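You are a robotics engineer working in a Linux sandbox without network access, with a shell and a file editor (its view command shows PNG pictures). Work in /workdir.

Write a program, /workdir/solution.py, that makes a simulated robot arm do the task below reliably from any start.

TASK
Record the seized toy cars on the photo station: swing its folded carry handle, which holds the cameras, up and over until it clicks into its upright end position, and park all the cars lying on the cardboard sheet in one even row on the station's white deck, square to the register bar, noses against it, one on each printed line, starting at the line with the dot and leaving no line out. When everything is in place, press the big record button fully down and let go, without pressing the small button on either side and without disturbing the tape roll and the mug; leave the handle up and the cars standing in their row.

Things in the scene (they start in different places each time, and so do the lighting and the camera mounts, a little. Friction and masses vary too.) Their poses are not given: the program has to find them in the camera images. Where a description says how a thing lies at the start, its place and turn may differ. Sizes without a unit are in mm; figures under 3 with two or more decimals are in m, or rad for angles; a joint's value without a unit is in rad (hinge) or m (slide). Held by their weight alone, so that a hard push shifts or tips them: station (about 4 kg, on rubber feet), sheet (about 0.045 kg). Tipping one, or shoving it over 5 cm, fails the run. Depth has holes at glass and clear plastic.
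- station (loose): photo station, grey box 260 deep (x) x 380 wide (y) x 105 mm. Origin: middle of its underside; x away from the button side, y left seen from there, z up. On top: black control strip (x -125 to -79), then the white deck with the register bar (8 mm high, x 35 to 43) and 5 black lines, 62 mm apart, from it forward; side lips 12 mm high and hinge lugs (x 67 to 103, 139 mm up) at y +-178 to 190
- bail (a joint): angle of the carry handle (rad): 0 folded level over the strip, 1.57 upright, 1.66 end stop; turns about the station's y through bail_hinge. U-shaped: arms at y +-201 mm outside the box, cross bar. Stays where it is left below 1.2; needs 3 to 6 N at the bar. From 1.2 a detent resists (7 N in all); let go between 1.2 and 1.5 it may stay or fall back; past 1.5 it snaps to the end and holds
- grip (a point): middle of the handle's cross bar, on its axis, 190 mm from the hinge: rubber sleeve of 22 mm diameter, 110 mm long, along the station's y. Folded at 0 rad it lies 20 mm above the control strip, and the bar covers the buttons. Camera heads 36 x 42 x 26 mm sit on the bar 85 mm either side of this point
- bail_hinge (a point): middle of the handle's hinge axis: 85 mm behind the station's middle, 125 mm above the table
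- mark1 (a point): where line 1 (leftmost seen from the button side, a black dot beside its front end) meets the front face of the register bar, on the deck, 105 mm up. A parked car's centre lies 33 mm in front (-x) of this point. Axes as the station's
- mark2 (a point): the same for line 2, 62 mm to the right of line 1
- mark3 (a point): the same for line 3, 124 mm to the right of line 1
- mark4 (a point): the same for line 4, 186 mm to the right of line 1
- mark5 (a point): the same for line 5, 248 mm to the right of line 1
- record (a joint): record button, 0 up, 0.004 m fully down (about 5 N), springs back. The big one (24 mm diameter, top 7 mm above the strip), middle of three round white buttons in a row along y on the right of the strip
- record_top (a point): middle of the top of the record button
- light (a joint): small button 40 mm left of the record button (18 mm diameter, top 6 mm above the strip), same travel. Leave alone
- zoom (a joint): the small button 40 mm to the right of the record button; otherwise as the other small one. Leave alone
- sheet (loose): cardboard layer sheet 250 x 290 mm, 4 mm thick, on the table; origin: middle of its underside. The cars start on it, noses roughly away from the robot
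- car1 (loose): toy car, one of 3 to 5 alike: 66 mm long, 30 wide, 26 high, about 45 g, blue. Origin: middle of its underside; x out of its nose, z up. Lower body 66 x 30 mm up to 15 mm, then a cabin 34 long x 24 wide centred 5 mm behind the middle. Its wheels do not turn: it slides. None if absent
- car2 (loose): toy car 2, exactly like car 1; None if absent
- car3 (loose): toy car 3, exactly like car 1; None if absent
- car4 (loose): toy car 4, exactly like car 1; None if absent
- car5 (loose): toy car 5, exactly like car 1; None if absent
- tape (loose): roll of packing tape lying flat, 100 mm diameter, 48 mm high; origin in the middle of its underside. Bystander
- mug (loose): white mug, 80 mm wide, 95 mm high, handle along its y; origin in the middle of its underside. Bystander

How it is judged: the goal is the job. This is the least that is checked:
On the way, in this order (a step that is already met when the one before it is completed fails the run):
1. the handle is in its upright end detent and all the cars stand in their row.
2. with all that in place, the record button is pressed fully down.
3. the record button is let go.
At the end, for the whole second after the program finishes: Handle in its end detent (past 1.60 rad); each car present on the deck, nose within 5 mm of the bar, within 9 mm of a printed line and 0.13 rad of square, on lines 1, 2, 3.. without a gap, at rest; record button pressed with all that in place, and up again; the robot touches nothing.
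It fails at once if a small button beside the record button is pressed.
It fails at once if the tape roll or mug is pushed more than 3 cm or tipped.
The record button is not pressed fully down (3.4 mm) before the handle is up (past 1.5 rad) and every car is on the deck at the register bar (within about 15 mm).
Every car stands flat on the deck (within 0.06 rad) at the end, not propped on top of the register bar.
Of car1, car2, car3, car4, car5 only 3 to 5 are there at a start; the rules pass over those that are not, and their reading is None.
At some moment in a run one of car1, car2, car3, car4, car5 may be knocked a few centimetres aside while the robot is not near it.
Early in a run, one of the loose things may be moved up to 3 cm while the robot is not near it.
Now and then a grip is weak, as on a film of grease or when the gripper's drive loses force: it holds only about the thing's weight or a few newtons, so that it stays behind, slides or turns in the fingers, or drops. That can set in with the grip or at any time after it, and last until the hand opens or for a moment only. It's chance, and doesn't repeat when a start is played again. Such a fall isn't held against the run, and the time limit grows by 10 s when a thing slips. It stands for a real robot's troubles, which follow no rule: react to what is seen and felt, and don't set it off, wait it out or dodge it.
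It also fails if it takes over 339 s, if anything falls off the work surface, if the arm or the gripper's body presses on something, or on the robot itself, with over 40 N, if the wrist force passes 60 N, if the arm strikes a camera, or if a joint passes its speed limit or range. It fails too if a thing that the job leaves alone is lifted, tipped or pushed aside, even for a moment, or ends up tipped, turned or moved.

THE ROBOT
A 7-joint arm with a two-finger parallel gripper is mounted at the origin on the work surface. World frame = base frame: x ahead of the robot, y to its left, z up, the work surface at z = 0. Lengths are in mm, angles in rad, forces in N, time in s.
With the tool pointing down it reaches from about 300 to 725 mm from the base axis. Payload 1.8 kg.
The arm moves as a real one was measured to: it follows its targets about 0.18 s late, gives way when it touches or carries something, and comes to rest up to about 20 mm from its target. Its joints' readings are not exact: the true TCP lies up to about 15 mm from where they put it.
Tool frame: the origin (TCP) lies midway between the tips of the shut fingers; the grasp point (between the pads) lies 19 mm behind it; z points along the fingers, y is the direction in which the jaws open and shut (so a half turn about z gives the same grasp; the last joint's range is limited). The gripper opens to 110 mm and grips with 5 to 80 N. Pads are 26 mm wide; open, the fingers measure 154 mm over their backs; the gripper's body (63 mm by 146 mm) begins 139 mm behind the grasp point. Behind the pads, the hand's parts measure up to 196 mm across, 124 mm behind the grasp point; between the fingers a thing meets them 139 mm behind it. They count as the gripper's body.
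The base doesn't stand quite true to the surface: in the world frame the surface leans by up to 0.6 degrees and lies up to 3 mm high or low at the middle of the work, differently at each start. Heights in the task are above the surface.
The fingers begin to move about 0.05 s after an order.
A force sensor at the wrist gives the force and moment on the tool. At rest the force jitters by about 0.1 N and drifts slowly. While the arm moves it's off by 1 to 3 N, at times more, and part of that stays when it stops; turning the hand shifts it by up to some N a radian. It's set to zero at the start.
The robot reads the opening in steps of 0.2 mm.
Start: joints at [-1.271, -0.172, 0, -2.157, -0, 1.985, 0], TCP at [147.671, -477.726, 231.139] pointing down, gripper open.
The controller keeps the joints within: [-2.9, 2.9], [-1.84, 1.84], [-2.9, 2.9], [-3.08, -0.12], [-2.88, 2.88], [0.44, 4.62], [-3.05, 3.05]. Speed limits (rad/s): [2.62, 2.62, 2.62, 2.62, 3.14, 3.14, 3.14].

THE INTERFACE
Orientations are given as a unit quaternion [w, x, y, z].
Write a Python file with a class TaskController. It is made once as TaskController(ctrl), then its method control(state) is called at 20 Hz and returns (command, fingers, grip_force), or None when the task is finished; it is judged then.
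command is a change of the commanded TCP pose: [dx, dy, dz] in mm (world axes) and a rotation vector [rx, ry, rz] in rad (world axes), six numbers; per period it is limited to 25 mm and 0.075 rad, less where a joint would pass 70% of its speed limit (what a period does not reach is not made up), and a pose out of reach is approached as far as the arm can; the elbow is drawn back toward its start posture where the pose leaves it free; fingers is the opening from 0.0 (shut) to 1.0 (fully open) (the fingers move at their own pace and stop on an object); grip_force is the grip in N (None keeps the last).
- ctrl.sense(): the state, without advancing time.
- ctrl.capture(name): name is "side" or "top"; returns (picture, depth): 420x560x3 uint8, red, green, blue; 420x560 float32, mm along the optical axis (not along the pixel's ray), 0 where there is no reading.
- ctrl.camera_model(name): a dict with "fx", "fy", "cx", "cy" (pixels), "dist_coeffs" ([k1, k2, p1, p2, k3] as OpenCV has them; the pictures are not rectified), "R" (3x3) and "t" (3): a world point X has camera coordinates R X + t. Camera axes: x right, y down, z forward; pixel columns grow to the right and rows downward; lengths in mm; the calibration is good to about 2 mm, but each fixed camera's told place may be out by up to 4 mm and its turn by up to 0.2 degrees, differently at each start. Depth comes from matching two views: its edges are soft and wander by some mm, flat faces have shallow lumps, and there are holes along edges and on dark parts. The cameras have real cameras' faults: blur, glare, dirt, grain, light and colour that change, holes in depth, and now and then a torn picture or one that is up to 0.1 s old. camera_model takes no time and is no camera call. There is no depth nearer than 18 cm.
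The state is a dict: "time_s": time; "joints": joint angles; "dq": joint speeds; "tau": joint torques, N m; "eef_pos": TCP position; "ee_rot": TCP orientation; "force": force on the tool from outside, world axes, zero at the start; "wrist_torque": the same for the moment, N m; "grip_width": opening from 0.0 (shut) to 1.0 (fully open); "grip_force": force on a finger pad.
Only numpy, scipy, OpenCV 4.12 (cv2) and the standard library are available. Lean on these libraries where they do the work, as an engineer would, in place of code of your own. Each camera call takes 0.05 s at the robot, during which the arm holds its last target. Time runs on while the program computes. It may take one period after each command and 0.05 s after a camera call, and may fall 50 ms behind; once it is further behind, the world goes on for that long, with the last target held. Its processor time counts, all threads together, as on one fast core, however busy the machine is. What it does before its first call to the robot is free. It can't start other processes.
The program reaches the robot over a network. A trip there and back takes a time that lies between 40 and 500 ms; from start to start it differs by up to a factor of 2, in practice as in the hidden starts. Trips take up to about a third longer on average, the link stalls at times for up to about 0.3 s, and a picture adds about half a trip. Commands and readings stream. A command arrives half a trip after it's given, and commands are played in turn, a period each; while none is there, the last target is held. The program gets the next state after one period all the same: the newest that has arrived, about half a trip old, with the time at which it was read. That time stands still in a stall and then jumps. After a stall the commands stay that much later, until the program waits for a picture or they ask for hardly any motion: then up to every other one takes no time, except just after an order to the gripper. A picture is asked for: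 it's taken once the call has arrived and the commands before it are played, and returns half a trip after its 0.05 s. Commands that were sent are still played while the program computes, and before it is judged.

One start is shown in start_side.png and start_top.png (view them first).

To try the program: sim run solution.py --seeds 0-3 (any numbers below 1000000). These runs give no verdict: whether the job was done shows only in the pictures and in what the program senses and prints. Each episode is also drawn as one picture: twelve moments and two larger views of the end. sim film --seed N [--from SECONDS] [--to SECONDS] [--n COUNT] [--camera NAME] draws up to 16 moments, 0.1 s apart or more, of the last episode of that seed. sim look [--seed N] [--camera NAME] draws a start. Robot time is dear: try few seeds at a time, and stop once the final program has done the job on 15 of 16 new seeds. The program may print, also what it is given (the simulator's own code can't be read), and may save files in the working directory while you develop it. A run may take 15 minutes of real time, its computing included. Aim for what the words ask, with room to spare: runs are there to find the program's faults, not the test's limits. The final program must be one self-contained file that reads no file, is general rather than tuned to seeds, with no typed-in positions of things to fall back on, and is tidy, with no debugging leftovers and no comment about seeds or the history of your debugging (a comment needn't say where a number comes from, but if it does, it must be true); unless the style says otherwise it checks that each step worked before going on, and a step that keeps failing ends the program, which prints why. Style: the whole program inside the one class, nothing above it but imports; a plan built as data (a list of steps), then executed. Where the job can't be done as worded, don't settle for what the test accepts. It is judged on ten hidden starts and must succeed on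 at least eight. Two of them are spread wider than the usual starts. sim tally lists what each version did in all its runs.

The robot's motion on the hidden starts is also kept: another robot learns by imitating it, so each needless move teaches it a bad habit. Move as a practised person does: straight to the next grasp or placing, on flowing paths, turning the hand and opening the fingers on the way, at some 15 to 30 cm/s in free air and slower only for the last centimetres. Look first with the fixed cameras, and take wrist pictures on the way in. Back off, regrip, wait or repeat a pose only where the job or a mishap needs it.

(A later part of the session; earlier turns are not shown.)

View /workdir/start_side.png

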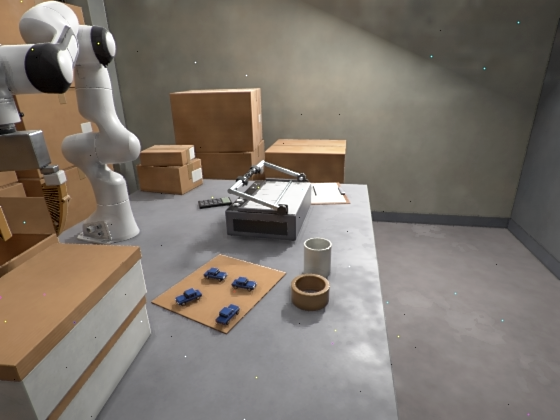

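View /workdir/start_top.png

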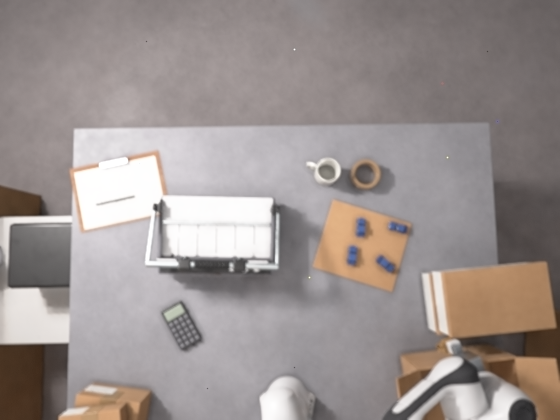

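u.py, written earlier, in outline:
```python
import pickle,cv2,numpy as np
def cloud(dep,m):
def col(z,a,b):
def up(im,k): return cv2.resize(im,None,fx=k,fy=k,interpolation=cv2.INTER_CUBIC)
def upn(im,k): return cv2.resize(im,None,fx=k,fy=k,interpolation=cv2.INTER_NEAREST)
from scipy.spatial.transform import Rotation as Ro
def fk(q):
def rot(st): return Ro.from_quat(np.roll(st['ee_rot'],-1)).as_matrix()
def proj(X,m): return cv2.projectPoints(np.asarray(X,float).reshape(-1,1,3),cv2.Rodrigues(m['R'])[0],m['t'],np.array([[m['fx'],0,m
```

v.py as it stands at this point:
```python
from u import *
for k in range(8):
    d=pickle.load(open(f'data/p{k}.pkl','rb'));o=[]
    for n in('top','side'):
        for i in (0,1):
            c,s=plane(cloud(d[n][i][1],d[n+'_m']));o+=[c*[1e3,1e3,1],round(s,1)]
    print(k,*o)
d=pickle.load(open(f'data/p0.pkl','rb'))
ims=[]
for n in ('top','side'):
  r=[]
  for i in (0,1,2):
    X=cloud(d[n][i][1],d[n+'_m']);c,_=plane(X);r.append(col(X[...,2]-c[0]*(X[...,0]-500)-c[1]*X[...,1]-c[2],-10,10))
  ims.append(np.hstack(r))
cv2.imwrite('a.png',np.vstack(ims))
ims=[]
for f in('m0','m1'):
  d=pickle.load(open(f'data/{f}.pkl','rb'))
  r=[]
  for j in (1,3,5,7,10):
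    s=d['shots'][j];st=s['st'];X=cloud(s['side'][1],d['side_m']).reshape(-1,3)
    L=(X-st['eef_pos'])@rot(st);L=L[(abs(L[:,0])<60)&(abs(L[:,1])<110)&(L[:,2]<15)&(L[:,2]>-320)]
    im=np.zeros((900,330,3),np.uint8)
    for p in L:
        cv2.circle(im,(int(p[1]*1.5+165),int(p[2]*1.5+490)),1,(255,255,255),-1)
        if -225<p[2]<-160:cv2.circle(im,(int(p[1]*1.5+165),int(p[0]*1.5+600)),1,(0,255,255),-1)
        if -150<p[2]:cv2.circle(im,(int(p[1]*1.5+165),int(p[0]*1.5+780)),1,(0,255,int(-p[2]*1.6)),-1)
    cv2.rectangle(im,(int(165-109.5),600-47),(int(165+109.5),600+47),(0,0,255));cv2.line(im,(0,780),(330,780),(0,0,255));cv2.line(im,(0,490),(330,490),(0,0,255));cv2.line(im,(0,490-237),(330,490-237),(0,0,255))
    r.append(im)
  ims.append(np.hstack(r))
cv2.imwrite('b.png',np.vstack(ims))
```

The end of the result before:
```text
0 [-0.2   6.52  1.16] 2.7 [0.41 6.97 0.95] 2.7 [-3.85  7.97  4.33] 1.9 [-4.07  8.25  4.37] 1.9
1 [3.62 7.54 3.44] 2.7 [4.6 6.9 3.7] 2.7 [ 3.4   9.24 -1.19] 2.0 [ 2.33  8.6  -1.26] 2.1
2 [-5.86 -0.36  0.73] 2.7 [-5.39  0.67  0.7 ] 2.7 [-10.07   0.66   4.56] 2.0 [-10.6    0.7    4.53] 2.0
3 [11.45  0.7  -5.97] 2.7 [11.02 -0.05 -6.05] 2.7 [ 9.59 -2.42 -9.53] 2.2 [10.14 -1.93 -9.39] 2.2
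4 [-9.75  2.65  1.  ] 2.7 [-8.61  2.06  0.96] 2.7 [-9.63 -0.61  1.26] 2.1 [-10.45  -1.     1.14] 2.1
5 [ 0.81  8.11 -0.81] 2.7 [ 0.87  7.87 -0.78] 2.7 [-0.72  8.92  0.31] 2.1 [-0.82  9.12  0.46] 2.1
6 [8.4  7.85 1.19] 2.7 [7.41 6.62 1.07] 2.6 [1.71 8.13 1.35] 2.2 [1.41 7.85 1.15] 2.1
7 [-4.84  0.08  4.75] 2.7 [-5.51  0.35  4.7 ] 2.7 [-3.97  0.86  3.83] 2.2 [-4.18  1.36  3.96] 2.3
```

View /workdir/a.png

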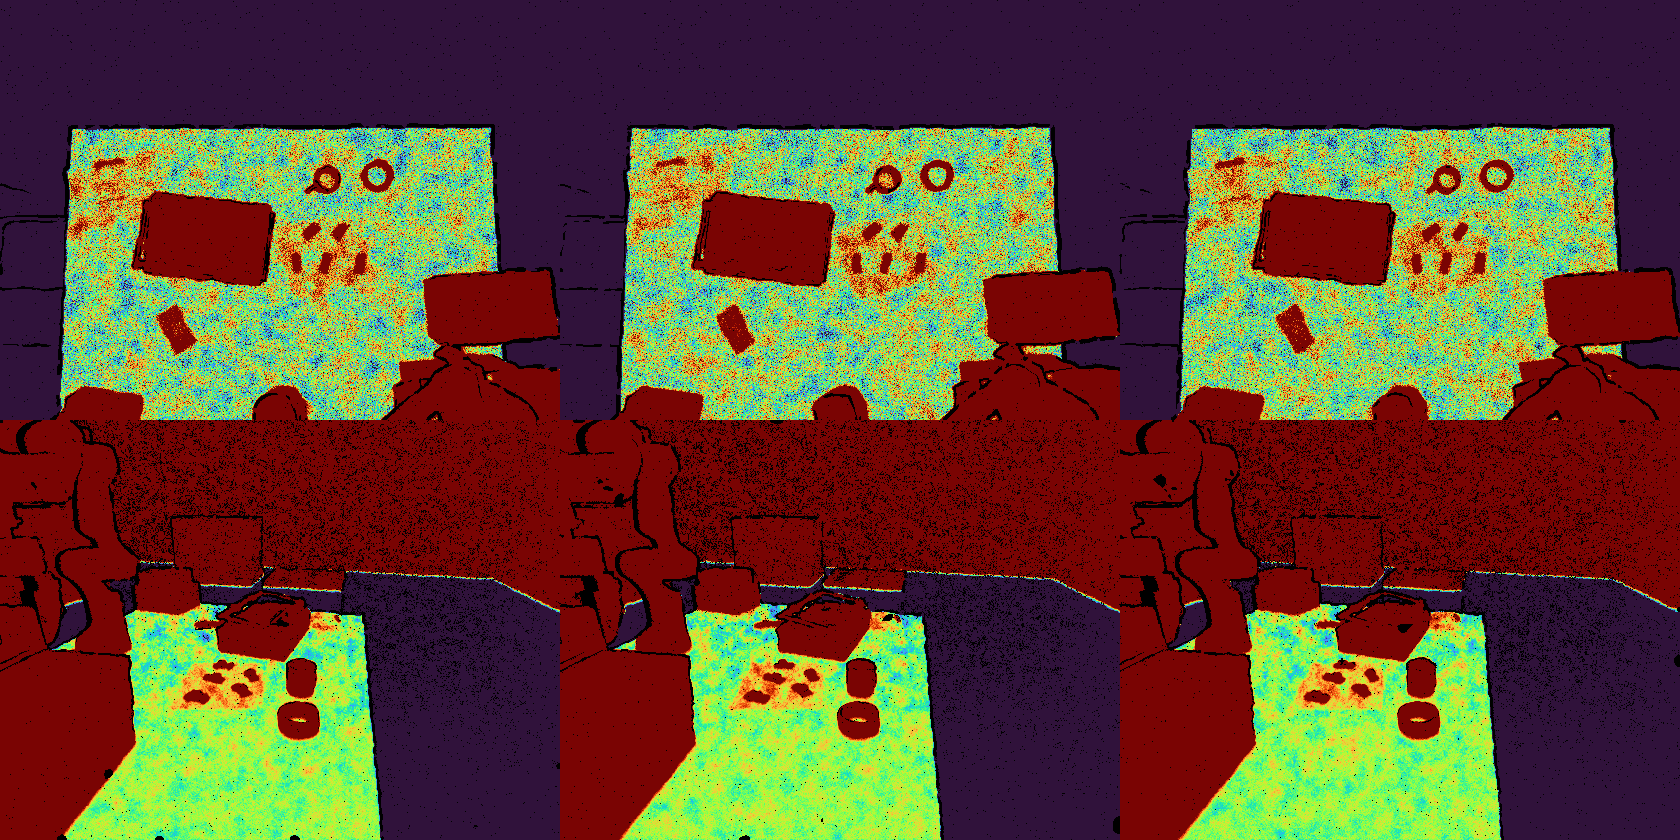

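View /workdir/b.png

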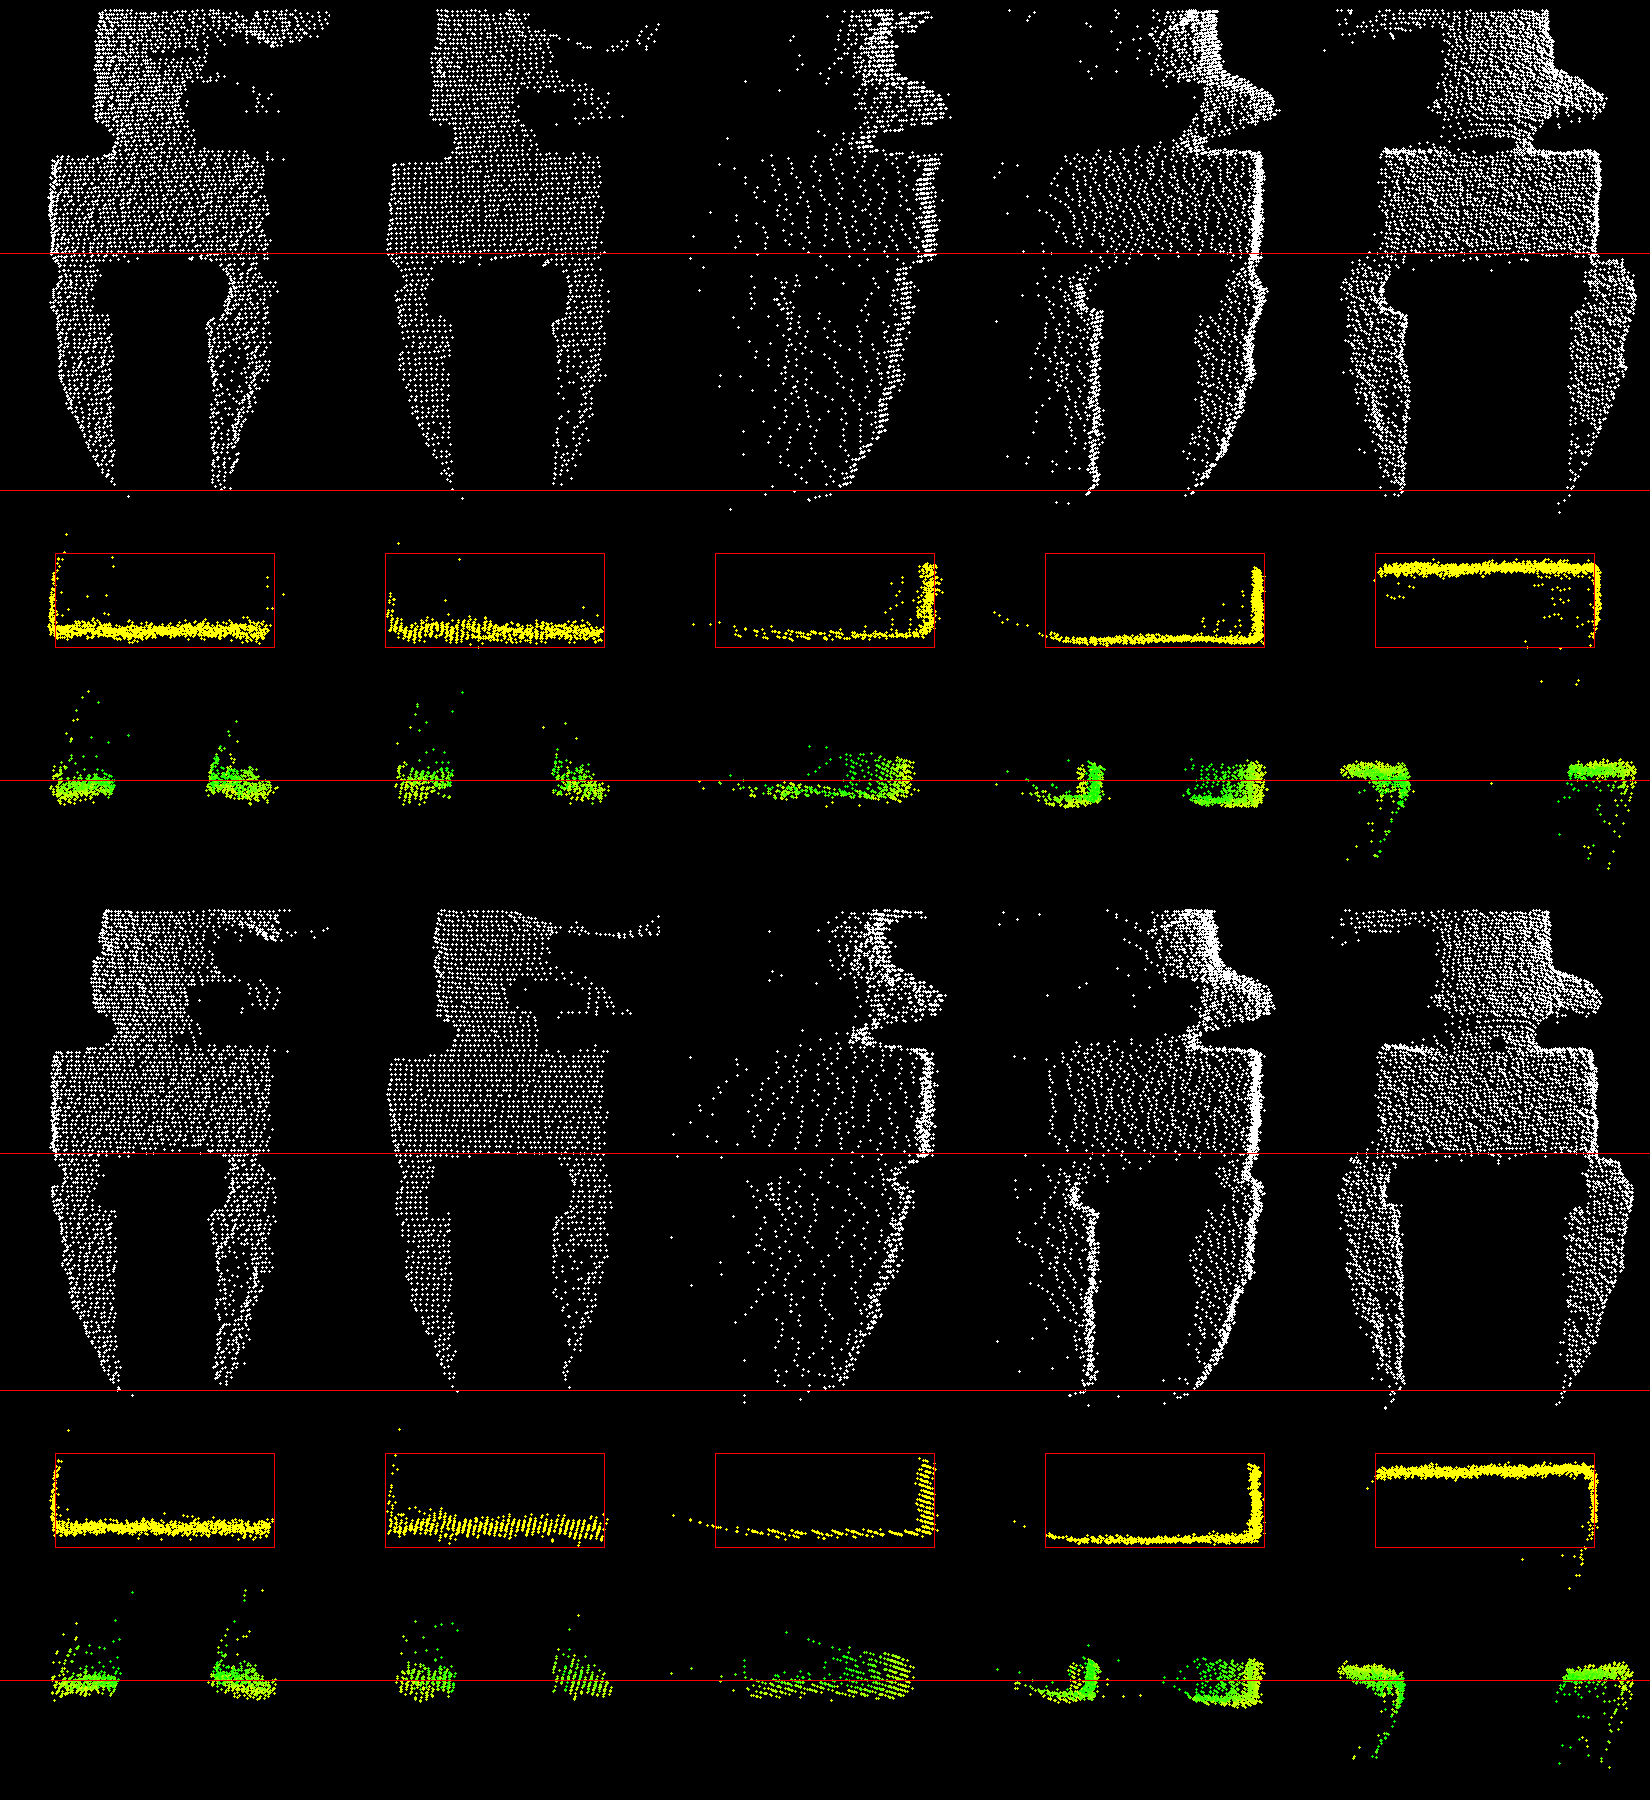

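```bash
cd /workdir; cat >> u.py <<'E'
def level(X):
    c,_=plane(X);return c
def hz(c,x,y): return c[0]*(x-500)+c[1]*y+c[2]
def ortho(im,m,c,p,yaw,z,xs,ys):
    a,b=np.meshgrid(xs,ys,indexing='ij')
    x=p[0]+a*np.cos(yaw)-b*np.sin(yaw);y=p[1]+a*np.sin(yaw)+b*np.cos(yaw)
    uv=proj(np.dstack([x,y,hz(c,x,y)+z]),m).reshape(a.shape+(2,)).astype(np.float32)
    return cv2.remap(im,uv,None,cv2.INTER_CUBIC)
E
cat > v.py <<'E'
from u import *
rows=[];sts=[];bl=[]
for k in range(8):
    d=pickle.load(open(f'data/p{k}.pkl','rb'));m=d['top_m']
    im=np.mean([a for a,b in d['top'][:2]],0).astype(np.float32);X=cloud(d['top'][0][1],m);c=level(X)
    h=X[...,2]-hz(c,X[...,0],X[...,1])
    g=cv2.GaussianBlur(im,(0,0),.8);b=(g[...,2]-g[...,0])/(g.sum(2)+20)
    bl.append(col(b[130:330,130:430],-.3,.3))
    n,l,s,ce=cv2.connectedComponentsWithStats(((b>.08)&(h<50)&(h>0)&(X[...,1]<50)).astype(np.uint8))
    r=[]
    for i in range(1,n):
        if s[i,4]<50: continue
        P=X[l==i][:,:2];p=P.mean(0);e=np.linalg.eigh(np.cov(P.T))[1][:,1];e*=np.sign(e[0]);yaw=np.arctan2(e[1],e[0])
        o=ortho(im,m,c,p,yaw,24,np.arange(45,-45,-.5),np.arange(30,-30,-.5))
        o=np.clip(o/o[60:120,45:75,2].mean()*150,0,255).astype(np.uint8)[...,::-1].copy()
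        cv2.putText(o,f'{k}:{np.degrees(yaw):.0f}',(0,12),0,.45,(0,0,0));r.append(o)
    rows+=r
    mk=(abs(h-108)<12).astype(np.uint8);mk=cv2.morphologyEx(mk,cv2.MORPH_OPEN,np.ones((5,5)))
    n,l,s,ce=cv2.connectedComponentsWithStats(mk);i=1+s[1:,4].argmax()
    P=X[l==i][:,:2].astype(np.float32);(cx,cy),(w,hh),a=cv2.minAreaRect(P);a=(np.radians(a)+np.pi/4)%(np.pi/2)-np.pi/4
    L=(P-[cx,cy])@np.array([[np.cos(a),-np.sin(a)],[np.sin(a),np.cos(a)]]);dx=L[:,0].max()-132
    p=np.array([cx+dx*np.cos(a),cy+dx*np.sin(a)]);print(k,p,round(a,3),w,hh,np.median(h[l==i]))
    sts.append(np.clip(ortho(im,m,c,p,a,105,np.arange(150,-150,-.8),np.arange(225,-225,-.8)),0,255).astype(np.uint8)[...,::-1])
rows+=[rows[0]*0]*(-len(rows)%11)
cv2.imwrite('a.png',np.vstack([np.hstack(rows[i:i+11]) for i in range(0,len(rows),11)]))
sts+=[cv2.resize(np.vstack([np.hstack(bl[i:i+2]) for i in(0,4)]),sts[0].shape[1::-1])]
cv2.imwrite('b.png',np.vstack([np.hstack(sts[i:i+3]) for i in(0,3,6)]))
E
python3 v.py
```

View /workdir/a.png

View /workdir/b.png

```text
0 [547.61 247.61] -0.115 384.9635925292969 217.39141845703125 104.9172576476388
1 [520.47 282.72] -0.115 382.95306396484375 216.23377990722656 105.4732939719066
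2 [541.92 220.84] -0.102 380.1214904785156 215.810302734375 105.12813478188652
3 [553.88 265.36] 0.024 222.58714294433594 381.5892333984375 105.41576616926378
4 [508.4  264.04] 0.092 220.7427520751953 379.3802490234375 105.1429934916547
5 [606.16 107.04] -0.056 379.67144775390625 204.97784423828125 104.6122602543083
6 [573.91 212.6 ] -0.056 381.11212158203125 218.72935485839844 104.38013639505876
7 [537.53 185.  ] -0.039 379.4533386230469 215.08087158203125 104.74187282247074
```

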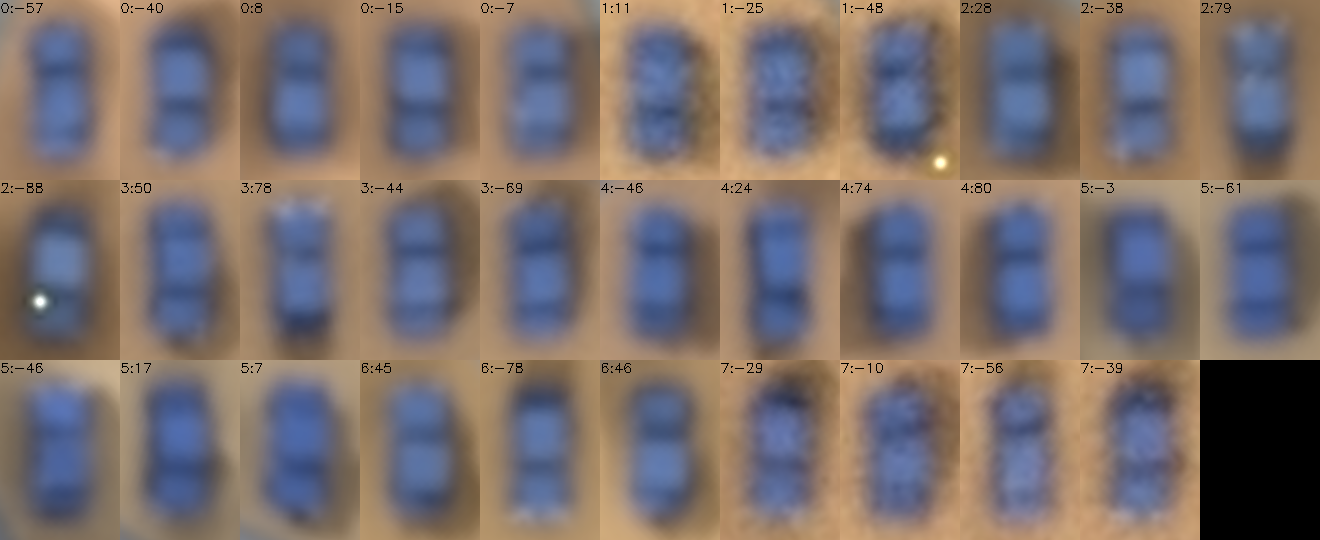

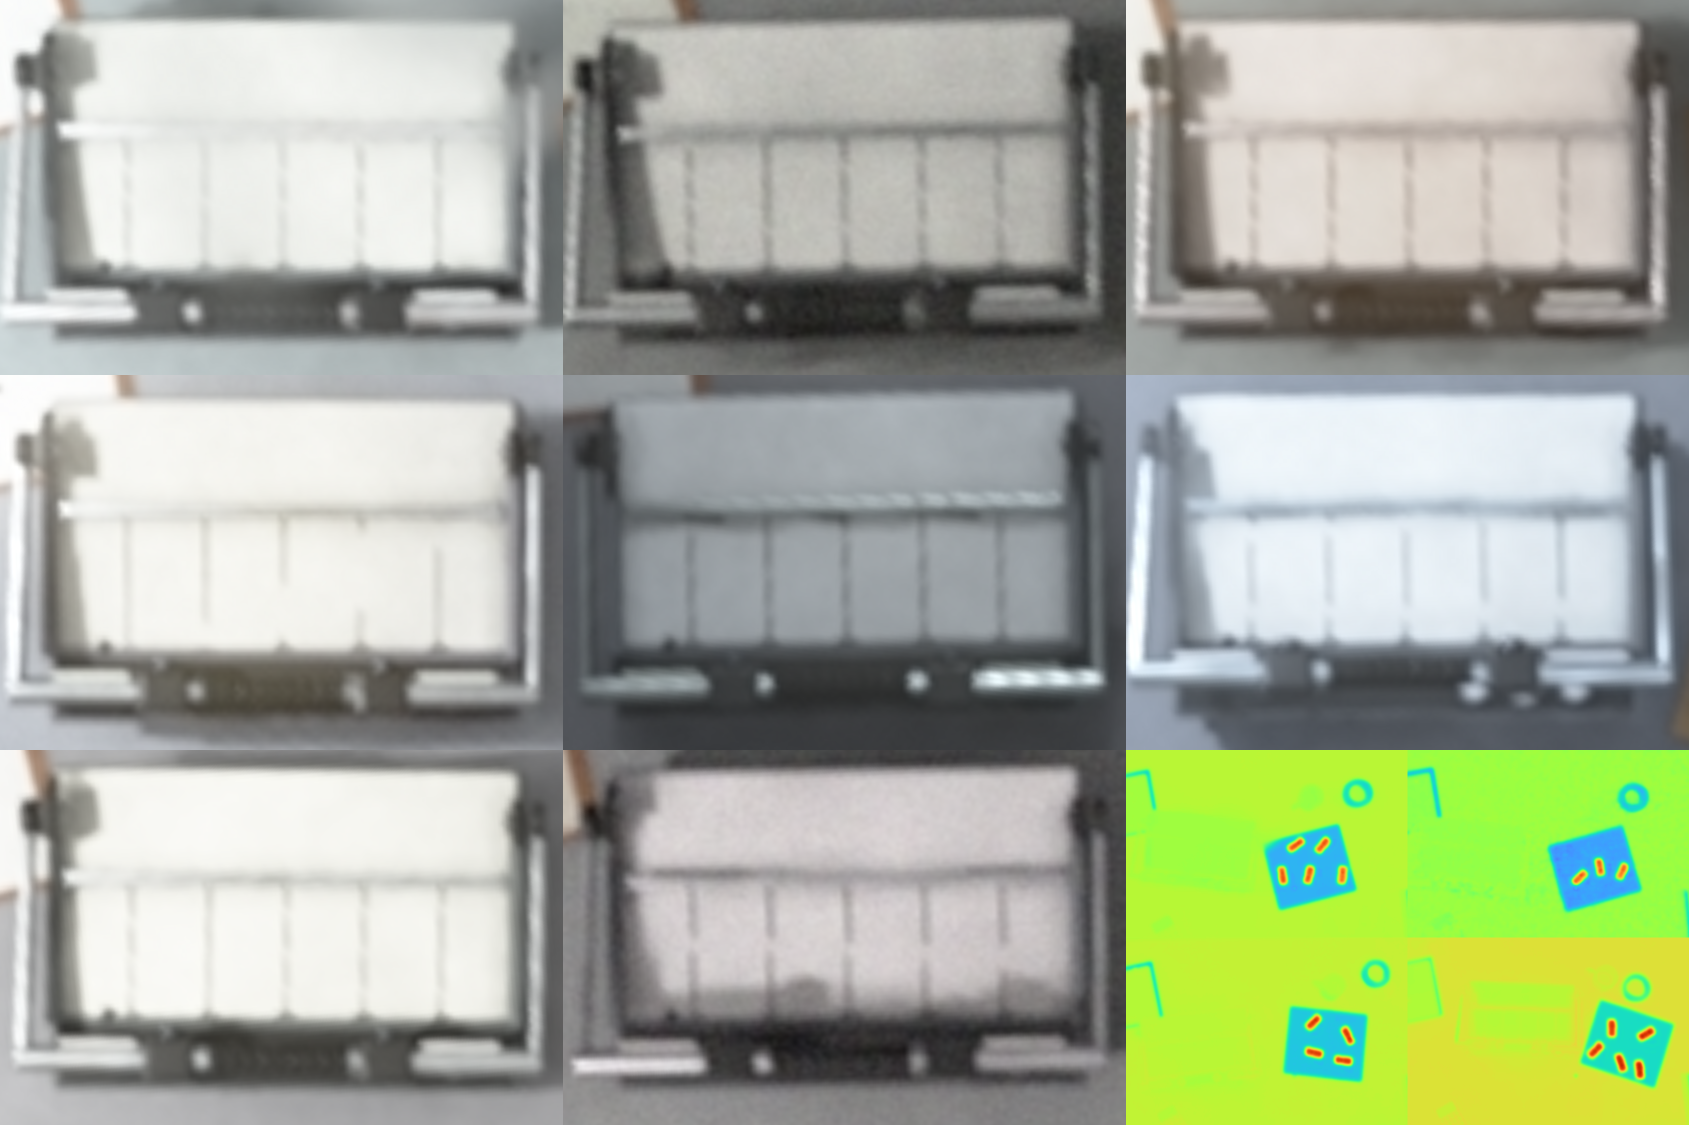

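```bash
cd /workdir; cat >> u.py <<'E'
Q0=np.array([-1.271,-0.172,0,-2.157,0,1.985,0])
def kin(q):
    Ts=fk(q);R=Ts[-1][:3,:3];p=Ts[-1][:3,3]+R[:,2]*348.3
    z=np.array([T[:3,2] for T in Ts]);o=np.array([T[:3,3] for T in Ts])
    return p,R,np.vstack([np.cross(z,p-o).T,z.T])
E
cat > v.py <<'E'
from u import *
from scipy.optimize import least_squares
np.set_printoptions(precision=4)
d=pickle.load(open('data/m0.pkl','rb'));log=d['log']
Q=np.array([l[0]['joints'] for l in log]);T=np.array([l[0]['time_s'] for l in log])
def cmdq(k):
    q=Q[0].copy();out=[]
    for st,p,r in log:
        R=Ro.from_quat(r)
        for it in range(3):
            pp,RR,J=kin(q);Ji=np.linalg.pinv(J)
            q=q+Ji@np.r_[p-pp,(R*Ro.from_matrix(RR).inv()).as_rotvec()]
            if it==0:q=q+k*(np.eye(7)-Ji@J)@(Q0-q)
        out.append(q)
    return np.array(out)
rest=[i for i in range(len(T)-1) if T[i+1]-T[i]>.2]
for k in(.01,.02,.05,.1,.2,.4):
    C=cmdq(k);print(k,np.sqrt(((C-Q)[rest]**2).mean(0)))
    if k==.05 or k==.1:print((C-Q)[rest]);np.save(f'C{k}.npy',C)
E
python3 v.py
```

```text
0.01 [1.1031 0.4099 0.9495 0.0324 0.3764 0.095  0.2586]
0.02 [1.0771 0.4265 0.9123 0.0337 0.3847 0.1023 0.2562]
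0.05 [1.0318 0.4317 0.8627 0.0355 0.3792 0.1099 0.2416]
[[-0.      0.      0.     -0.      0.      0.      0.    ]
 [-0.4732 -0.1031  0.3756  0.0383  0.2128 -0.0581 -0.1743]
 [-0.909  -0.3279  0.7473  0.057   0.4588 -0.1476 -0.3532]
 [-2.1363 -1.1497  1.4859  0.0944  0.9015 -0.2932 -0.4854]
 [-1.8568 -0.8811  1.5736  0.0175  0.7162 -0.1758 -0.4787]
 [-1.3468 -0.0793  1.3228 -0.0203  0.1084  0.0099 -0.0897]
 [-0.7839 -0.1166  0.6996  0.0081  0.3233 -0.049  -0.238 ]
 [-0.6096  0.0173  0.6102  0.0247  0.0016 -0.004  -0.0115]
 [-0.5442  0.0082  0.5484 -0.0051 -0.0855  0.0125  0.0451]
 [-0.4395  0.0024  0.4455 -0.0054 -0.0653  0.0097  0.071 ]
 [-0.4809  0.0137  0.4854 -0.0048 -0.1016  0.0074  0.0503]
 [-0.4403  0.0053  0.4481 -0.0052 -0.0759  0.0089  0.0789]]
0.1 [0.9886 0.4338 0.8116 0.0358 0.3795 0.1116 0.2398]
[[-0.      0.      0.     -0.      0.      0.      0.    ]
 [-0.4646 -0.0995  0.3694  0.0379  0.208  -0.0562 -0.17  ]
 [-0.9074 -0.3263  0.7464  0.0568  0.4573 -0.1467 -0.352 ]
 [-2.1368 -1.1639  1.471   0.096   0.9179 -0.3027 -0.4916]
 [-1.857  -0.8803  1.5742  0.0174  0.7154 -0.1753 -0.4782]
 [-0.9048 -0.035   0.8947 -0.021   0.0519  0.0125 -0.0482]
 [-0.7426 -0.1029  0.665   0.0068  0.302  -0.0429 -0.2204]
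 [-0.6157  0.0173  0.6164  0.0247  0.0014 -0.004  -0.0114]
 [-0.5529  0.0088  0.5573 -0.0051 -0.0874  0.0124  0.0464]
 [-0.4399  0.0024  0.446  -0.0054 -0.0654  0.0097  0.0711]
 [-0.4819  0.0138  0.4865 -0.0048 -0.1018  0.0074  0.0505]
 [-0.4398  0.0053  0.4476 -0.0052 -0.0759  0.0089  0.0788]]
0.2 [0.9816 0.4339 0.8032 0.0358 0.3796 0.1117 0.2397]
0.4 [0.9814 0.4339 0.803  0.0358 0.3796 0.1117 0.2397]
```

```bash
cd /workdir; cat > v.py <<'E'
from u import *
np.set_printoptions(precision=4)
d=pickle.load(open('data/m0.pkl','rb'));log=d['log']
Q=np.array([l[0]['joints'] for l in log]);T=np.array([l[0]['time_s'] for l in log])
def cmdq(k,W):
    q=Q[0].copy();out=[]
    for st,p,r in log:
        R=Ro.from_quat(r)
        for it in range(2):
            pp,RR,J=kin(q);Ji=np.linalg.pinv(J)
            q=q+Ji@np.r_[p-pp,(R*Ro.from_matrix(RR).inv()).as_rotvec()]
            if it==0:q=q+k*(np.eye(7)-Ji@J)@(W*(Q0-q))
        out.append(q)
    return np.array(out)
rest=[i for i in range(len(T)-1) if T[i+1]-T[i]>.2]
print(Q[rest])
for W in (np.ones(7),np.eye(7)[2],np.array([0,1,1,1,1,1,0])):
  for k in(0,.002,.01,.02,.05,.1,.2):
    C=cmdq(k,W);print(W,k,np.sqrt(((C-Q)[rest]**2).mean(0)))
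print(Q[40:140:4])
E
python3 v.py
```

```text
[[-1.271  -0.1729 -0.     -2.1602  0.      1.9852 -0.    ]
 [-0.4819 -0.4764  0.304  -2.3031  0.1468  1.8381  1.3057]
 [ 0.1112 -0.3111  0.3026 -2.2914  0.1067  1.9821  1.9117]
 [ 0.2351  0.2873  0.0932 -1.4213 -0.0254  1.7123  1.917 ]
 [ 0.3925  0.2095  0.1322 -1.8072 -0.0254  2.0011  0.5518]
 [ 0.2504  0.     -0.0611 -2.0755 -0.0224  2.0602  0.2129]
 [ 0.2461 -0.3444 -0.0197 -2.3358 -0.0184  1.9917  0.213 ]
 [-0.261   0.0074 -0.2178 -2.1726 -0.013   2.1747 -0.4604]
 [-0.39    0.1275 -0.0897 -2.2141  0.0021  2.3268 -1.2661]
 [-0.3946  0.1275 -0.088  -2.2141  0.0021  2.3305  0.2936]
 [-0.526   0.1275  0.047  -2.2141  0.0021  2.3309 -2.0299]
 [-0.4475  0.1275 -0.0363 -2.2141  0.0021  2.3309 -0.5067]]
[1. 1. 1. 1. 1. 1. 1.] 0 [1.5505 0.5897 1.5547 0.0496 0.6146 0.2007 0.4208]
[1. 1. 1. 1. 1. 1. 1.] 0.002 [1.1495 0.3564 1.0306 0.0316 0.3279 0.082  0.2315]
[1. 1. 1. 1. 1. 1. 1.] 0.01 [1.1031 0.4099 0.9495 0.0324 0.3764 0.095  0.2586]
[1. 1. 1. 1. 1. 1. 1.] 0.02 [1.0771 0.4265 0.9123 0.0337 0.3847 0.1023 0.2562]
[1. 1. 1. 1. 1. 1. 1.] 0.05 [1.0318 0.4317 0.8627 0.0355 0.3792 0.1099 0.2416]
[1. 1. 1. 1. 1. 1. 1.] 0.1 [0.9886 0.4338 0.8116 0.0358 0.3795 0.1116 0.2398]
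[1. 1. 1. 1. 1. 1. 1.] 0.2 [0.9816 0.4339 0.8032 0.0358 0.3796 0.1117 0.2397]
[0. 0. 1. 0. 0. 0. 0.] 0 [1.5505 0.5897 1.5547 0.0496 0.6146 0.2007 0.4208]
[0. 0. 1. 0. 0. 0. 0.] 0.002 [1.1419 0.3463 1.0277 0.0307 0.3156 0.0767 0.2231]
[0. 0. 1. 0. 0. 0. 0.] 0.01 [0.4466 0.077  0.4559 0.0238 0.1619 0.0337 0.1083]
[0. 0. 1. 0. 0. 0. 0.] 0.02 [0.198  0.0265 0.1942 0.0208 0.0701 0.0165 0.0466]
[0. 0. 1. 0. 0. 0. 0.] 0.05 [0.0418 0.0151 0.042  0.0191 0.0124 0.0119 0.0222]
[0. 0. 1. 0. 0. 0. 0.] 0.1 [0.1211 0.0197 0.1135 0.0188 0.0382 0.0124 0.0427]
[0. 0. 1. 0. 0. 0. 0.] 0.2 [0.1597 0.0206 0.1468 0.0187 0.0515 0.0125 0.0537]
[0 1 1 1 1 1 0] 0 [1.5505 0.5897 1.5547 0.0496 0.6146 0.2007 0.4208]
[0 1 1 1 1 1 0] 0.002 [1.5171 0.5216 1.5131 0.0411 0.5178 0.1415 0.3608]
[0 1 1 1 1 1 0] 0.01 [0.2976 0.039  0.3007 0.0215 0.101  0.0203 0.0655]
[0 1 1 1 1 1 0] 0.02 [0.1092 0.0134 0.1078 0.0198 0.0362 0.0127 0.0231]
[0 1 1 1 1 1 0] 0.05 [0.0688 0.0181 0.0646 0.0189 0.0248 0.0121 0.0322]
[0 1 1 1 1 1 0] 0.1 [0.1391 0.0204 0.128  0.0188 0.0458 0.0125 0.049 ]
[0 1 1 1 1 1 0] 0.2 [0.1639 0.0206 0.1502 0.0187 0.0533 0.0125 0.0552]
[[-1.2255 -0.3027  0.045  -2.209   0.008   1.8984  0.066 ]
 [-1.1945 -0.4054  0.0759 -2.2414  0.0229  1.8353  0.1181]
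 [-1.1715 -0.4733  0.0921 -2.2641  0.0313  1.799   0.1518]
 [-1.1629 -0.4906  0.0927 -2.2765  0.032   1.7958  0.1644]
 [-1.1462 -0.4933  0.0974 -2.2871  0.0394  1.7958  0.1963]
 [-1.1171 -0.5131  0.1217 -2.306   0.0556  1.794   0.2608]
 [-1.079  -0.5468  0.159  -2.3308  0.0791  1.7877  0.3491]
 [-1.0329 -0.58    0.2034 -2.3545  0.108   1.783   0.4548]
 [-0.9794 -0.6029  0.2525 -2.3704  0.139   1.7819  0.5744]
 [-0.921  -0.6114  0.3026 -2.3744  0.1681  1.7819  0.7027]
 [-0.8617 -0.6115  0.3497 -2.3744  0.1923  1.7819  0.8315]
 [-0.8052 -0.6112  0.391  -2.3735  0.2085  1.7881  0.9533]
 [-0.7519 -0.5962  0.4223 -2.3594  0.2131  1.8014  1.0642]
 [-0.703  -0.5613  0.4384 -2.3356  0.2131  1.815   1.1556]
 [-0.6619 -0.526   0.4399 -2.3146  0.2131  1.8252  1.2185]
 [-0.6294 -0.5049  0.4291 -2.3043  0.2086  1.8303  1.2504]
 [-0.594  -0.4961  0.3981 -2.3031  0.1932  1.8319  1.2645]
 [-0.5595 -0.49    0.3679 -2.3031  0.1784  1.8336  1.2769]
 [-0.5264 -0.484   0.341  -2.3031  0.1648  1.8356  1.2895]
 [-0.4961 -0.4787  0.3159 -2.3031  0.1525  1.8374  1.3006]
 [-0.4434 -0.4699  0.2713 -2.3031  0.1324  1.8401  1.3189]
 [-0.4389 -0.4695  0.2685 -2.3031  0.131   1.8402  1.3214]
 [-0.4099 -0.4672  0.2634 -2.3031  0.1298  1.841   1.3474]
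 [-0.3538 -0.463   0.2669 -2.304   0.1298  1.8449  1.4057]
 [-0.2929 -0.4591  0.2938 -2.3136  0.1298  1.8606  1.487 ]]
```

```bash
cd /workdir; cat > v.py <<'E'
from u import *
from scipy.optimize import least_squares
np.set_printoptions(precision=4)
d=pickle.load(open('data/m0.pkl','rb'));log=d['log']
Q=np.array([l[0]['joints'] for l in log]);T=np.array([l[0]['time_s'] for l in log])
def cmdq(k,W):
    q=Q[0].copy();out=[]
    for st,p,r in log:
        R=Ro.from_quat(r)
        for it in range(2):
            pp,RR,J=kin(q);Ji=np.linalg.pinv(J)
            q=q+Ji@np.r_[p-pp,(R*Ro.from_matrix(RR).inv()).as_rotvec()]
            if it==0:q=q+k*(np.eye(7)-Ji@J)@(W*(Q0-q))
        out.append(q)
    return np.array(out)
C=cmdq(.05,np.eye(7)[2]);Js=np.array([kin(q)[2] for q in Q])*np.array([1,1,1,300,300,300])[:,None]
def sim(x):
    de,a,b,dl=x[:7],x[7:14],x[14:21],x[21]
    i=np.arange(len(C));Cd=np.array([np.interp(i-dl,i,c) for c in C.T]).T
    q=Q[0].copy();o=[]
    for c in Cd:
        e=c+b-q;q=q+a*(e-np.clip(e,-de,de));o.append(q)
    return np.einsum('nij,nj->ni',Js,np.array(o)-Q)
r=least_squares(lambda x:sim(x)[30:].ravel(),np.r_[[.01]*7,[.4]*7,[0]*7,3],x_scale=np.r_[[.01]*7,[.4]*7,[.01]*7,3],loss='soft_l1')
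print(r.x[:7],r.x[7:14],r.x[14:21],r.x[21],sep='\n');e=sim(r.x);print(e.std(0))
rest=[i for i in range(len(T)-1) if T[i+1]-T[i]>.2];print(e[rest].round(1))
print(np.array([l[0]['grip_width'] for l in log])[50:64]*110)
E
python3 v.py
```

```text
[-0.      0.0017 -0.0009  0.0038  0.014   0.0077  0.0191]
[0.4418 0.2636 0.4463 0.282  0.8852 0.274  0.4535]
[-0.0055  0.0043  0.0032 -0.0021 -0.0011  0.001  -0.0007]
4.639987828735919
[2.211  1.8286 2.0972 1.1016 1.3869 0.6971]
[[-0.8  0.  -1.3  0.7  0.4 -0.4]
 [ 4.7  1.   0.5  1.4  1.9 -0.1]
 [ 4.   3.7 -0.7  0.2  1.5 -0.4]
 [ 3.3 -0.9  2.  -0.5  1.3 -0.3]
 [-2.9 -4.5  1.3 -1.2 -1.5  0.1]
 [-4.2 -0.6  1.   2.7 -0.8 -0.2]
 [ 1.1  0.9  0.4 -0.5 -1.4  0.2]
 [ 1.5 -2.3 -2.   1.4  2.6 -0.1]
 [ 0.6 -1.4  0.3 -0.2 -2.1  1.1]
 [ 0.3  0.8 -0.1  0.4 -1.1  0.7]
 [-1.1 -1.9  0.2 -1.5 -0.2 -0.5]
 [ 0.1  0.5  0.2 -0.9 -0.5  0.5]]
[73.6652 68.6878 66.9457 66.1991 66.1991 65.9502 65.9502 65.9502 65.9502 65.9502 65.9502 65.9502 65.9502 65.9502]
scipy/optimize/_lsq/least_squares.py:235: RuntimeWarning: overflow encountered in square
  z = (f / f_scale) ** 2
```

```bash
cd /workdir; cat > v.py <<'E'
from u import *
from scipy.linalg import null_space
np.set_printoptions(precision=4)
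for f in('m0','m1'):
 d=pickle.load(open(f'data/{f}.pkl','rb'));log=d['log']
 Q=np.array([l[0]['joints'] for l in log]);T=np.array([l[0]['time_s'] for l in log]);V=np.array([l[0]['dq'] for l in log])
 W=np.array([1,1,1,300,300,300])
 for dl in(2,3,4,5,6):
  A=[];B=[]
  for i in range(30,len(T)-3):
    if np.abs(np.diff(T[i-12:i+3])-.05).max()>.015: continue
    v=(Q[i+1]-Q[i-1])/.1;a=(Q[i+1]+Q[i-1]-2*Q[i])/.0025
    p,R,J=kin(Q[i]);J=J*W[:,None]
    e=np.r_[log[i-dl][1]-p,(Ro.from_quat(log[i-dl][2])*Ro.from_matrix(R).inv()).as_rotvec()]*W
    st=(abs(v)<.01)
    N=null_space(J[:,st].T).T if st.any() else np.eye(6)
    if len(N)==0: continue
    A.append(N@np.hstack([J*np.sign(v),J*v,J*a,J]));B.append(N@e)
  A=np.vstack(A);B=np.concatenate(B);x=np.linalg.lstsq(A,B,rcond=None)[0]
  print(f,dl,(A@x-B).std());print(x.reshape(4,7))
E
python3 v.py
```

```text
m0 2 2.1894200413768674
[[-0.0004  0.008   0.0009  0.0062  0.0125  0.0082  0.0194]
 [ 0.2035  0.2104  0.1729  0.219   0.1377  0.2174  0.1915]
 [ 0.0184  0.0214  0.0175  0.0163  0.0012  0.015   0.0137]
 [-0.0015 -0.0026  0.0019  0.0041  0.0022 -0.0053 -0.    ]]
m0 3 2.012936501857309
[[ 0.0001  0.0077  0.0009  0.0061  0.0122  0.0084  0.0186]
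 [ 0.1506  0.1739  0.1272  0.1799  0.095   0.1789  0.1436]
 [ 0.0114  0.0155  0.011   0.01   -0.001   0.0103  0.0056]
 [-0.0021 -0.0028  0.0025  0.0046  0.0027 -0.0058 -0.0001]]
m0 4 1.9122064670459042
[[ 0.0005  0.0073  0.0009  0.006   0.0118  0.0085  0.0182]
 [ 0.0977  0.1339  0.0802  0.1373  0.0515  0.1367  0.0944]
 [ 0.0068  0.0103  0.006   0.0046 -0.003   0.006  -0.0002]
 [-0.003  -0.003   0.0034  0.0049  0.0033 -0.0062 -0.0003]]
m0 5 1.8583779376668141
[[ 0.0007  0.007   0.0009  0.0059  0.0113  0.0084  0.018 ]
 [ 0.0456  0.091   0.0322  0.0918  0.0083  0.0919  0.0442]
 [ 0.0049  0.0062  0.0029  0.0006 -0.0045  0.0027 -0.0036]
 [-0.004  -0.0033  0.0044  0.0051  0.0039 -0.0063 -0.0004]]
m0 6 1.837418282355475
[[ 0.0009  0.0066  0.0008  0.0058  0.0106  0.0081  0.018 ]
 [-0.0055  0.0459 -0.016   0.0442 -0.034   0.0455 -0.0064]
 [ 0.0055  0.0037  0.0019 -0.0017 -0.0052  0.0008 -0.0043]
 [-0.0048 -0.0037  0.0052  0.005   0.0044 -0.0062 -0.0006]]
m1 2 2.6838583238290936
[[-0.0007  0.0083  0.0013  0.0062  0.0131  0.0079  0.0205]
 [ 0.2707  0.2537  0.2294  0.2671  0.1949  0.2653  0.2528]
 [ 0.0305  0.0287  0.0281  0.0253  0.0037  0.0224  0.0272]
 [-0.0017 -0.0027  0.0021  0.0028  0.0019 -0.0043 -0.0001]]
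m1 3 2.321104935922205
[[-0.0004  0.008   0.0011  0.006   0.0128  0.0082  0.0195]
 [ 0.2197  0.2219  0.1869  0.2327  0.1524  0.2317  0.2073]
 [ 0.0212  0.0228  0.0199  0.0186  0.0016  0.0178  0.0168]
 [-0.0015 -0.0029  0.0019  0.0034  0.0021 -0.0049 -0.0001]]
m1 4 2.0930742455584257
[[ 0.      0.0077  0.001   0.0059  0.0125  0.0084  0.0188]
 [ 0.1676  0.1865  0.1422  0.1945  0.1086  0.1942  0.1598]
 [ 0.0138  0.0169  0.0129  0.0122 -0.0005  0.013   0.0082]
 [-0.0019 -0.0031  0.0023  0.0039  0.0026 -0.0054 -0.0001]]
m1 5 1.9580523682457325
[[ 0.0004  0.0074  0.001   0.0058  0.0122  0.0085  0.0183]
 [ 0.1152  0.1476  0.0958  0.1528  0.0644  0.1529  0.1109]
 [ 0.0084  0.0115  0.0075  0.0065 -0.0025  0.0083  0.0016]
 [-0.0026 -0.0032  0.003   0.0044  0.0031 -0.0058 -0.0002]]
m1 6 1.8812933711347684
[[ 0.0007  0.007   0.001   0.0058  0.0117  0.0084  0.0181]
 [ 0.063   0.1056  0.048   0.1081  0.021   0.1086  0.061 ]
 [ 0.0053  0.007   0.0039  0.0019 -0.004   0.0044 -0.0026]
 [-0.0036 -0.0034  0.004   0.0047  0.0037 -0.006  -0.0003]]
```

```bash
cd /workdir; cat > v.py <<'E'
from u import *
from scipy.optimize import least_squares
def box(P,c,h):
    d=np.abs(P-c)-h;return np.linalg.norm(np.maximum(d,0),axis=1)+np.minimum(d.max(1),0)
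def sdf(L,w,s):
    A=np.abs(L);A[:,1]-=w
    body=box(np.abs(L),[0,0,(s[2]+s[3])/2],[s[0],s[1],(s[3]-s[2])/2])
    t=np.interp(A[:,2]*np.sign(-L[:,2]),[0,25,50,75,115],s[4:9])
    d=np.c_[A[:,0]-s[9],-A[:,1],(A[:,1]-t)*.93,L[:,2],-L[:,2]-s[10]]
    fin=np.linalg.norm(np.maximum(d,0),axis=1)+np.minimum(d.max(1),0)
    blk=box(A,[0,s[11],137],[s[12],s[13],22])
    return np.minimum(np.minimum(body,fin),blk)
S=[]
for f in('m0','m1'):
  d=pickle.load(open(f'data/{f}.pkl','rb'))
  for s in d['shots'][1:]:
    st=s['st'];X=cloud(s['side'][1],d['side_m']).reshape(-1,3);R=rot(st)
    L=(X-st['eef_pos'])@R;L=L[(abs(L[:,0])<50)&(abs(L[:,1])<110)&(L[:,2]<8)&(L[:,2]>-240)]
    L=L[(L[:,2]>-218)|(abs(L[:,1])>42)]
    S.append((L[::max(1,len(L)//1200)],R,st['grip_width']*55,st))
s0=np.array([28,73,158,226,3,16,27,36,40,13,116,29,15,14.])
def res(x,s): return sdf(x[0]-x[1].T@s[1],x[2],s[0])
f=lambda v:np.concatenate([res(x,(v[:14],v[14+3*i:17+3*i])) for i,x in enumerate(S)])
r=least_squares(f,np.r_[s0,np.zeros(3*len(S))],loss='cauchy',f_scale=2.5,max_nfev=30)
print(r.x[:14],np.median(abs(r.fun)));O=r.x[14:].reshape(-1,3)
for x,o in zip(S,O):print(x[3]['eef_pos'],o)
for k in(0,1):
    A=np.vstack([np.c_[kin(x[3]['joints'])[2][:3]*.004,np.eye(3)*4] for x in S[k*11:k*11+11]]);b=O[k*11:k*11+11].ravel()
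    v=np.linalg.solve(A.T@A+np.eye(10),A.T@b);print(v,(b-A@v).reshape(-1,3).std(0))
E
python3 v.py
```

```text
[ 28.82  74.8  161.26 232.62   1.59  10.98  22.79  33.03  39.98  13.63 127.31  26.45  17.17  15.81] 1.5487862468706908
[411.73 -48.25 276.41] [ 0.21  8.53 -8.15]
[410.82 196.3  226.61] [-5.61  5.71 -6.33]
[618.45 199.53 294.35] [-7.44  8.57 -7.79]
[531.83 301.48 185.17] [ -8.15   2.98 -10.17]
[532.67  96.06 185.99] [-5.31  4.49 -9.68]
[432.91  95.63 228.54] [-4.82  3.44 -8.28]
[ 471.68 -248.57  147.63] [-1.78  6.2  -8.17]
[ 476.36 -249.91   78.28] [ 3.57  7.24 -8.67]
[ 476.79 -251.83   78.57] [-0.13  7.85 -7.61]
[ 479.36 -247.01   78.45] [ 0.04  7.98 -7.19]
[ 477.1  -251.33   78.43] [-1.95  5.54 -6.75]
[411.73 -48.29 276.33] [-1.62 10.75 -3.77]
[410.82 196.29 226.56] [-8.22  8.85 -0.16]
[618.46 199.47 294.35] [-7.43 11.15 -4.12]
[531.87 301.42 185.18] [-8.85  5.38 -5.85]
[532.66  96.06 185.98] [-7.04  6.91 -5.44]
[432.91  95.63 228.54] [-5.6   5.87 -6.04]
[ 471.69 -248.51  147.61] [-2.34  7.93 -7.46]
[ 476.38 -249.86   78.26] [ 1.94 10.1  -6.97]
[ 476.79 -251.83   78.56] [-2.26  9.4  -4.45]
[ 479.36 -247.01   78.45] [-1.81 10.02 -5.17]
[ 477.08 -251.34   78.41] [-3.79  7.39 -6.37]
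[ 1.82  1.09  0.78 -0.45  2.4  -1.33  0.   -0.04 -0.35 -1.12] [1.62 1.42 1.04]
[ 1.98  1.64  0.41  0.14  2.33 -1.42 -0.   -0.53  0.35 -0.35] [1.47 1.51 1.79]
```

```bash
cd /workdir; python3 - <<'E'
src=open('v.py').read().split("def res(")[0]
exec(src)
Js=[kin(x[3]['joints'])[2] for x in S]
def shape(v):
    s=v[:14].copy();s[1]=73;s[2]=158;return s
def f(v):
    o=[v[14:]*5,(v[:14]-s0)*.05];s=shape(v)
    for i,x in enumerate(S):
        u=v[14+10*(i//11):][:10];tw=Js[i]@u[:7]*.004
        L=x[0]-x[1].T@(tw[:3]+u[7:]*4);L=L-np.cross(x[1].T@tw[3:],L)
        o.append(sdf(L,x[2],s))
    return np.concatenate(o)
r=least_squares(f,np.r_[s0,np.zeros(20)],loss='cauchy',f_scale=2.5,max_nfev=30);s=shape(r.x)
print(s,r.x[14:],np.median(abs(r.fun)))
for i,x in enumerate(S):
    u=r.x[14+10*(i//11):][:10];tw=Js[i]@u[:7]*.004
    o=least_squares(lambda o:sdf(x[0]-x[1].T@o,x[2],s),np.zeros(3),loss='cauchy',f_scale=2.5).x
    print(x[3]['eef_pos'],tw[:3]+u[7:]*4,tw[3:]*1000,o-tw[:3]-u[7:]*4)
E
```

```text
[ 24.47  73.   158.   229.55   3.24  15.1   25.43  35.2   39.78  11.23 122.93  26.86  13.95  15.05] [ 2.34 -0.38 -0.83 -1.45  6.71 -2.6  -1.42  0.76 -0.61 -0.38  1.49  1.57 -0.02  0.03  6.14 -3.76 -1.55  0.23  0.07  0.7 ] 1.5237492538928716
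[411.73 -48.25 276.41] [-0.29  9.32 -4.34] [29.42  7.68  4.14] [ 1.54 -4.83  0.81]
[410.82 196.3  226.61] [-6.35  4.87 -4.27] [18.15 22.44  0.47] [ 1.8  -3.19  2.32]
[618.45 199.53 294.35] [-6.19  8.1  -4.33] [19.4  22.17  8.31] [-0.4  -3.74  0.56]
[531.83 301.48 185.17] [-7.75  4.21 -4.21] [12.73 24.66  0.42] [ 3.36 -2.42 -1.8 ]
[532.67  96.06 185.99] [-4.94  6.57 -4.38] [20.33 18.95 -1.47] [ 3.15 -3.07 -1.31]
[432.91  95.63 228.54] [-5.15  6.36 -4.61] [21.55 20.21  0.88] [ 4.12 -3.84  1.62]
[ 471.68 -248.57  147.63] [ 1.87  8.94 -4.32] [26.52  2.85 -3.78] [ 0.1  -3.62  0.49]
[ 476.36 -249.91   78.28] [ 1.15  7.92 -4.03] [23.59  4.09 -7.1 ] [ 0.32 -3.95 -0.36]
[ 476.79 -251.83   78.57] [ 1.17  7.9  -4.05] [23.58  4.04 -7.1 ] [ 0.93 -3.29 -0.18]
[ 479.36 -247.01   78.45] [ 1.11  7.92 -3.99] [23.52  4.42 -6.84] [ 0.07 -3.83 -0.07]
[ 477.1  -251.33   78.43] [ 1.17  7.91 -4.02] [23.56  4.11 -7.01] [ 0.74 -3.52  0.93]
[411.73 -48.29 276.33] [-2.38 11.55 -0.85] [29.26 14.64  5.51] [ 2.11 -4.85  1.63]
[410.82 196.29 226.56] [-8.25  7.28 -1.09] [14.8  28.22  2.13] [ 2.09 -2.35  3.78]
[618.46 199.47 294.35] [-8.04  9.91 -2.58] [16.68 28.06  8.71] [ 2.29 -2.9   2.47]
[531.87 301.42 185.18] [-9.68  6.31 -2.2 ] [ 9.11 29.96  1.55] [ 4.83 -2.3   0.98]
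[532.66  96.06 185.98] [-6.94  8.52 -1.9 ] [16.68 24.92 -0.1 ] [ 3.81 -2.96  0.06]
[432.91  95.63 228.54] [-6.94  8.18 -1.32] [16.83 25.82  1.9 ] [ 4.99 -3.47  0.59]
[ 471.69 -248.51  147.61] [-0.74 10.9  -1.79] [26.47 10.11 -2.16] [ 2.19 -3.98 -1.24]
[ 476.38 -249.86   78.26] [-1.52 10.29 -1.8 ] [25.   10.78 -5.16] [ 1.45 -3.34 -0.6 ]
[ 476.79 -251.83   78.56] [-1.49 10.28 -1.83] [25.01 10.71 -5.16] [ 1.32 -4.35  0.93]
[ 479.36 -247.01   78.45] [-1.44 10.48 -1.76] [25.78 10.58 -4.92] [ 0.7  -4.35 -0.09]
[ 477.08 -251.34   78.41] [-1.45 10.36 -1.81] [25.31 10.62 -5.08] [ 1.43 -4.36 -1.31]
```

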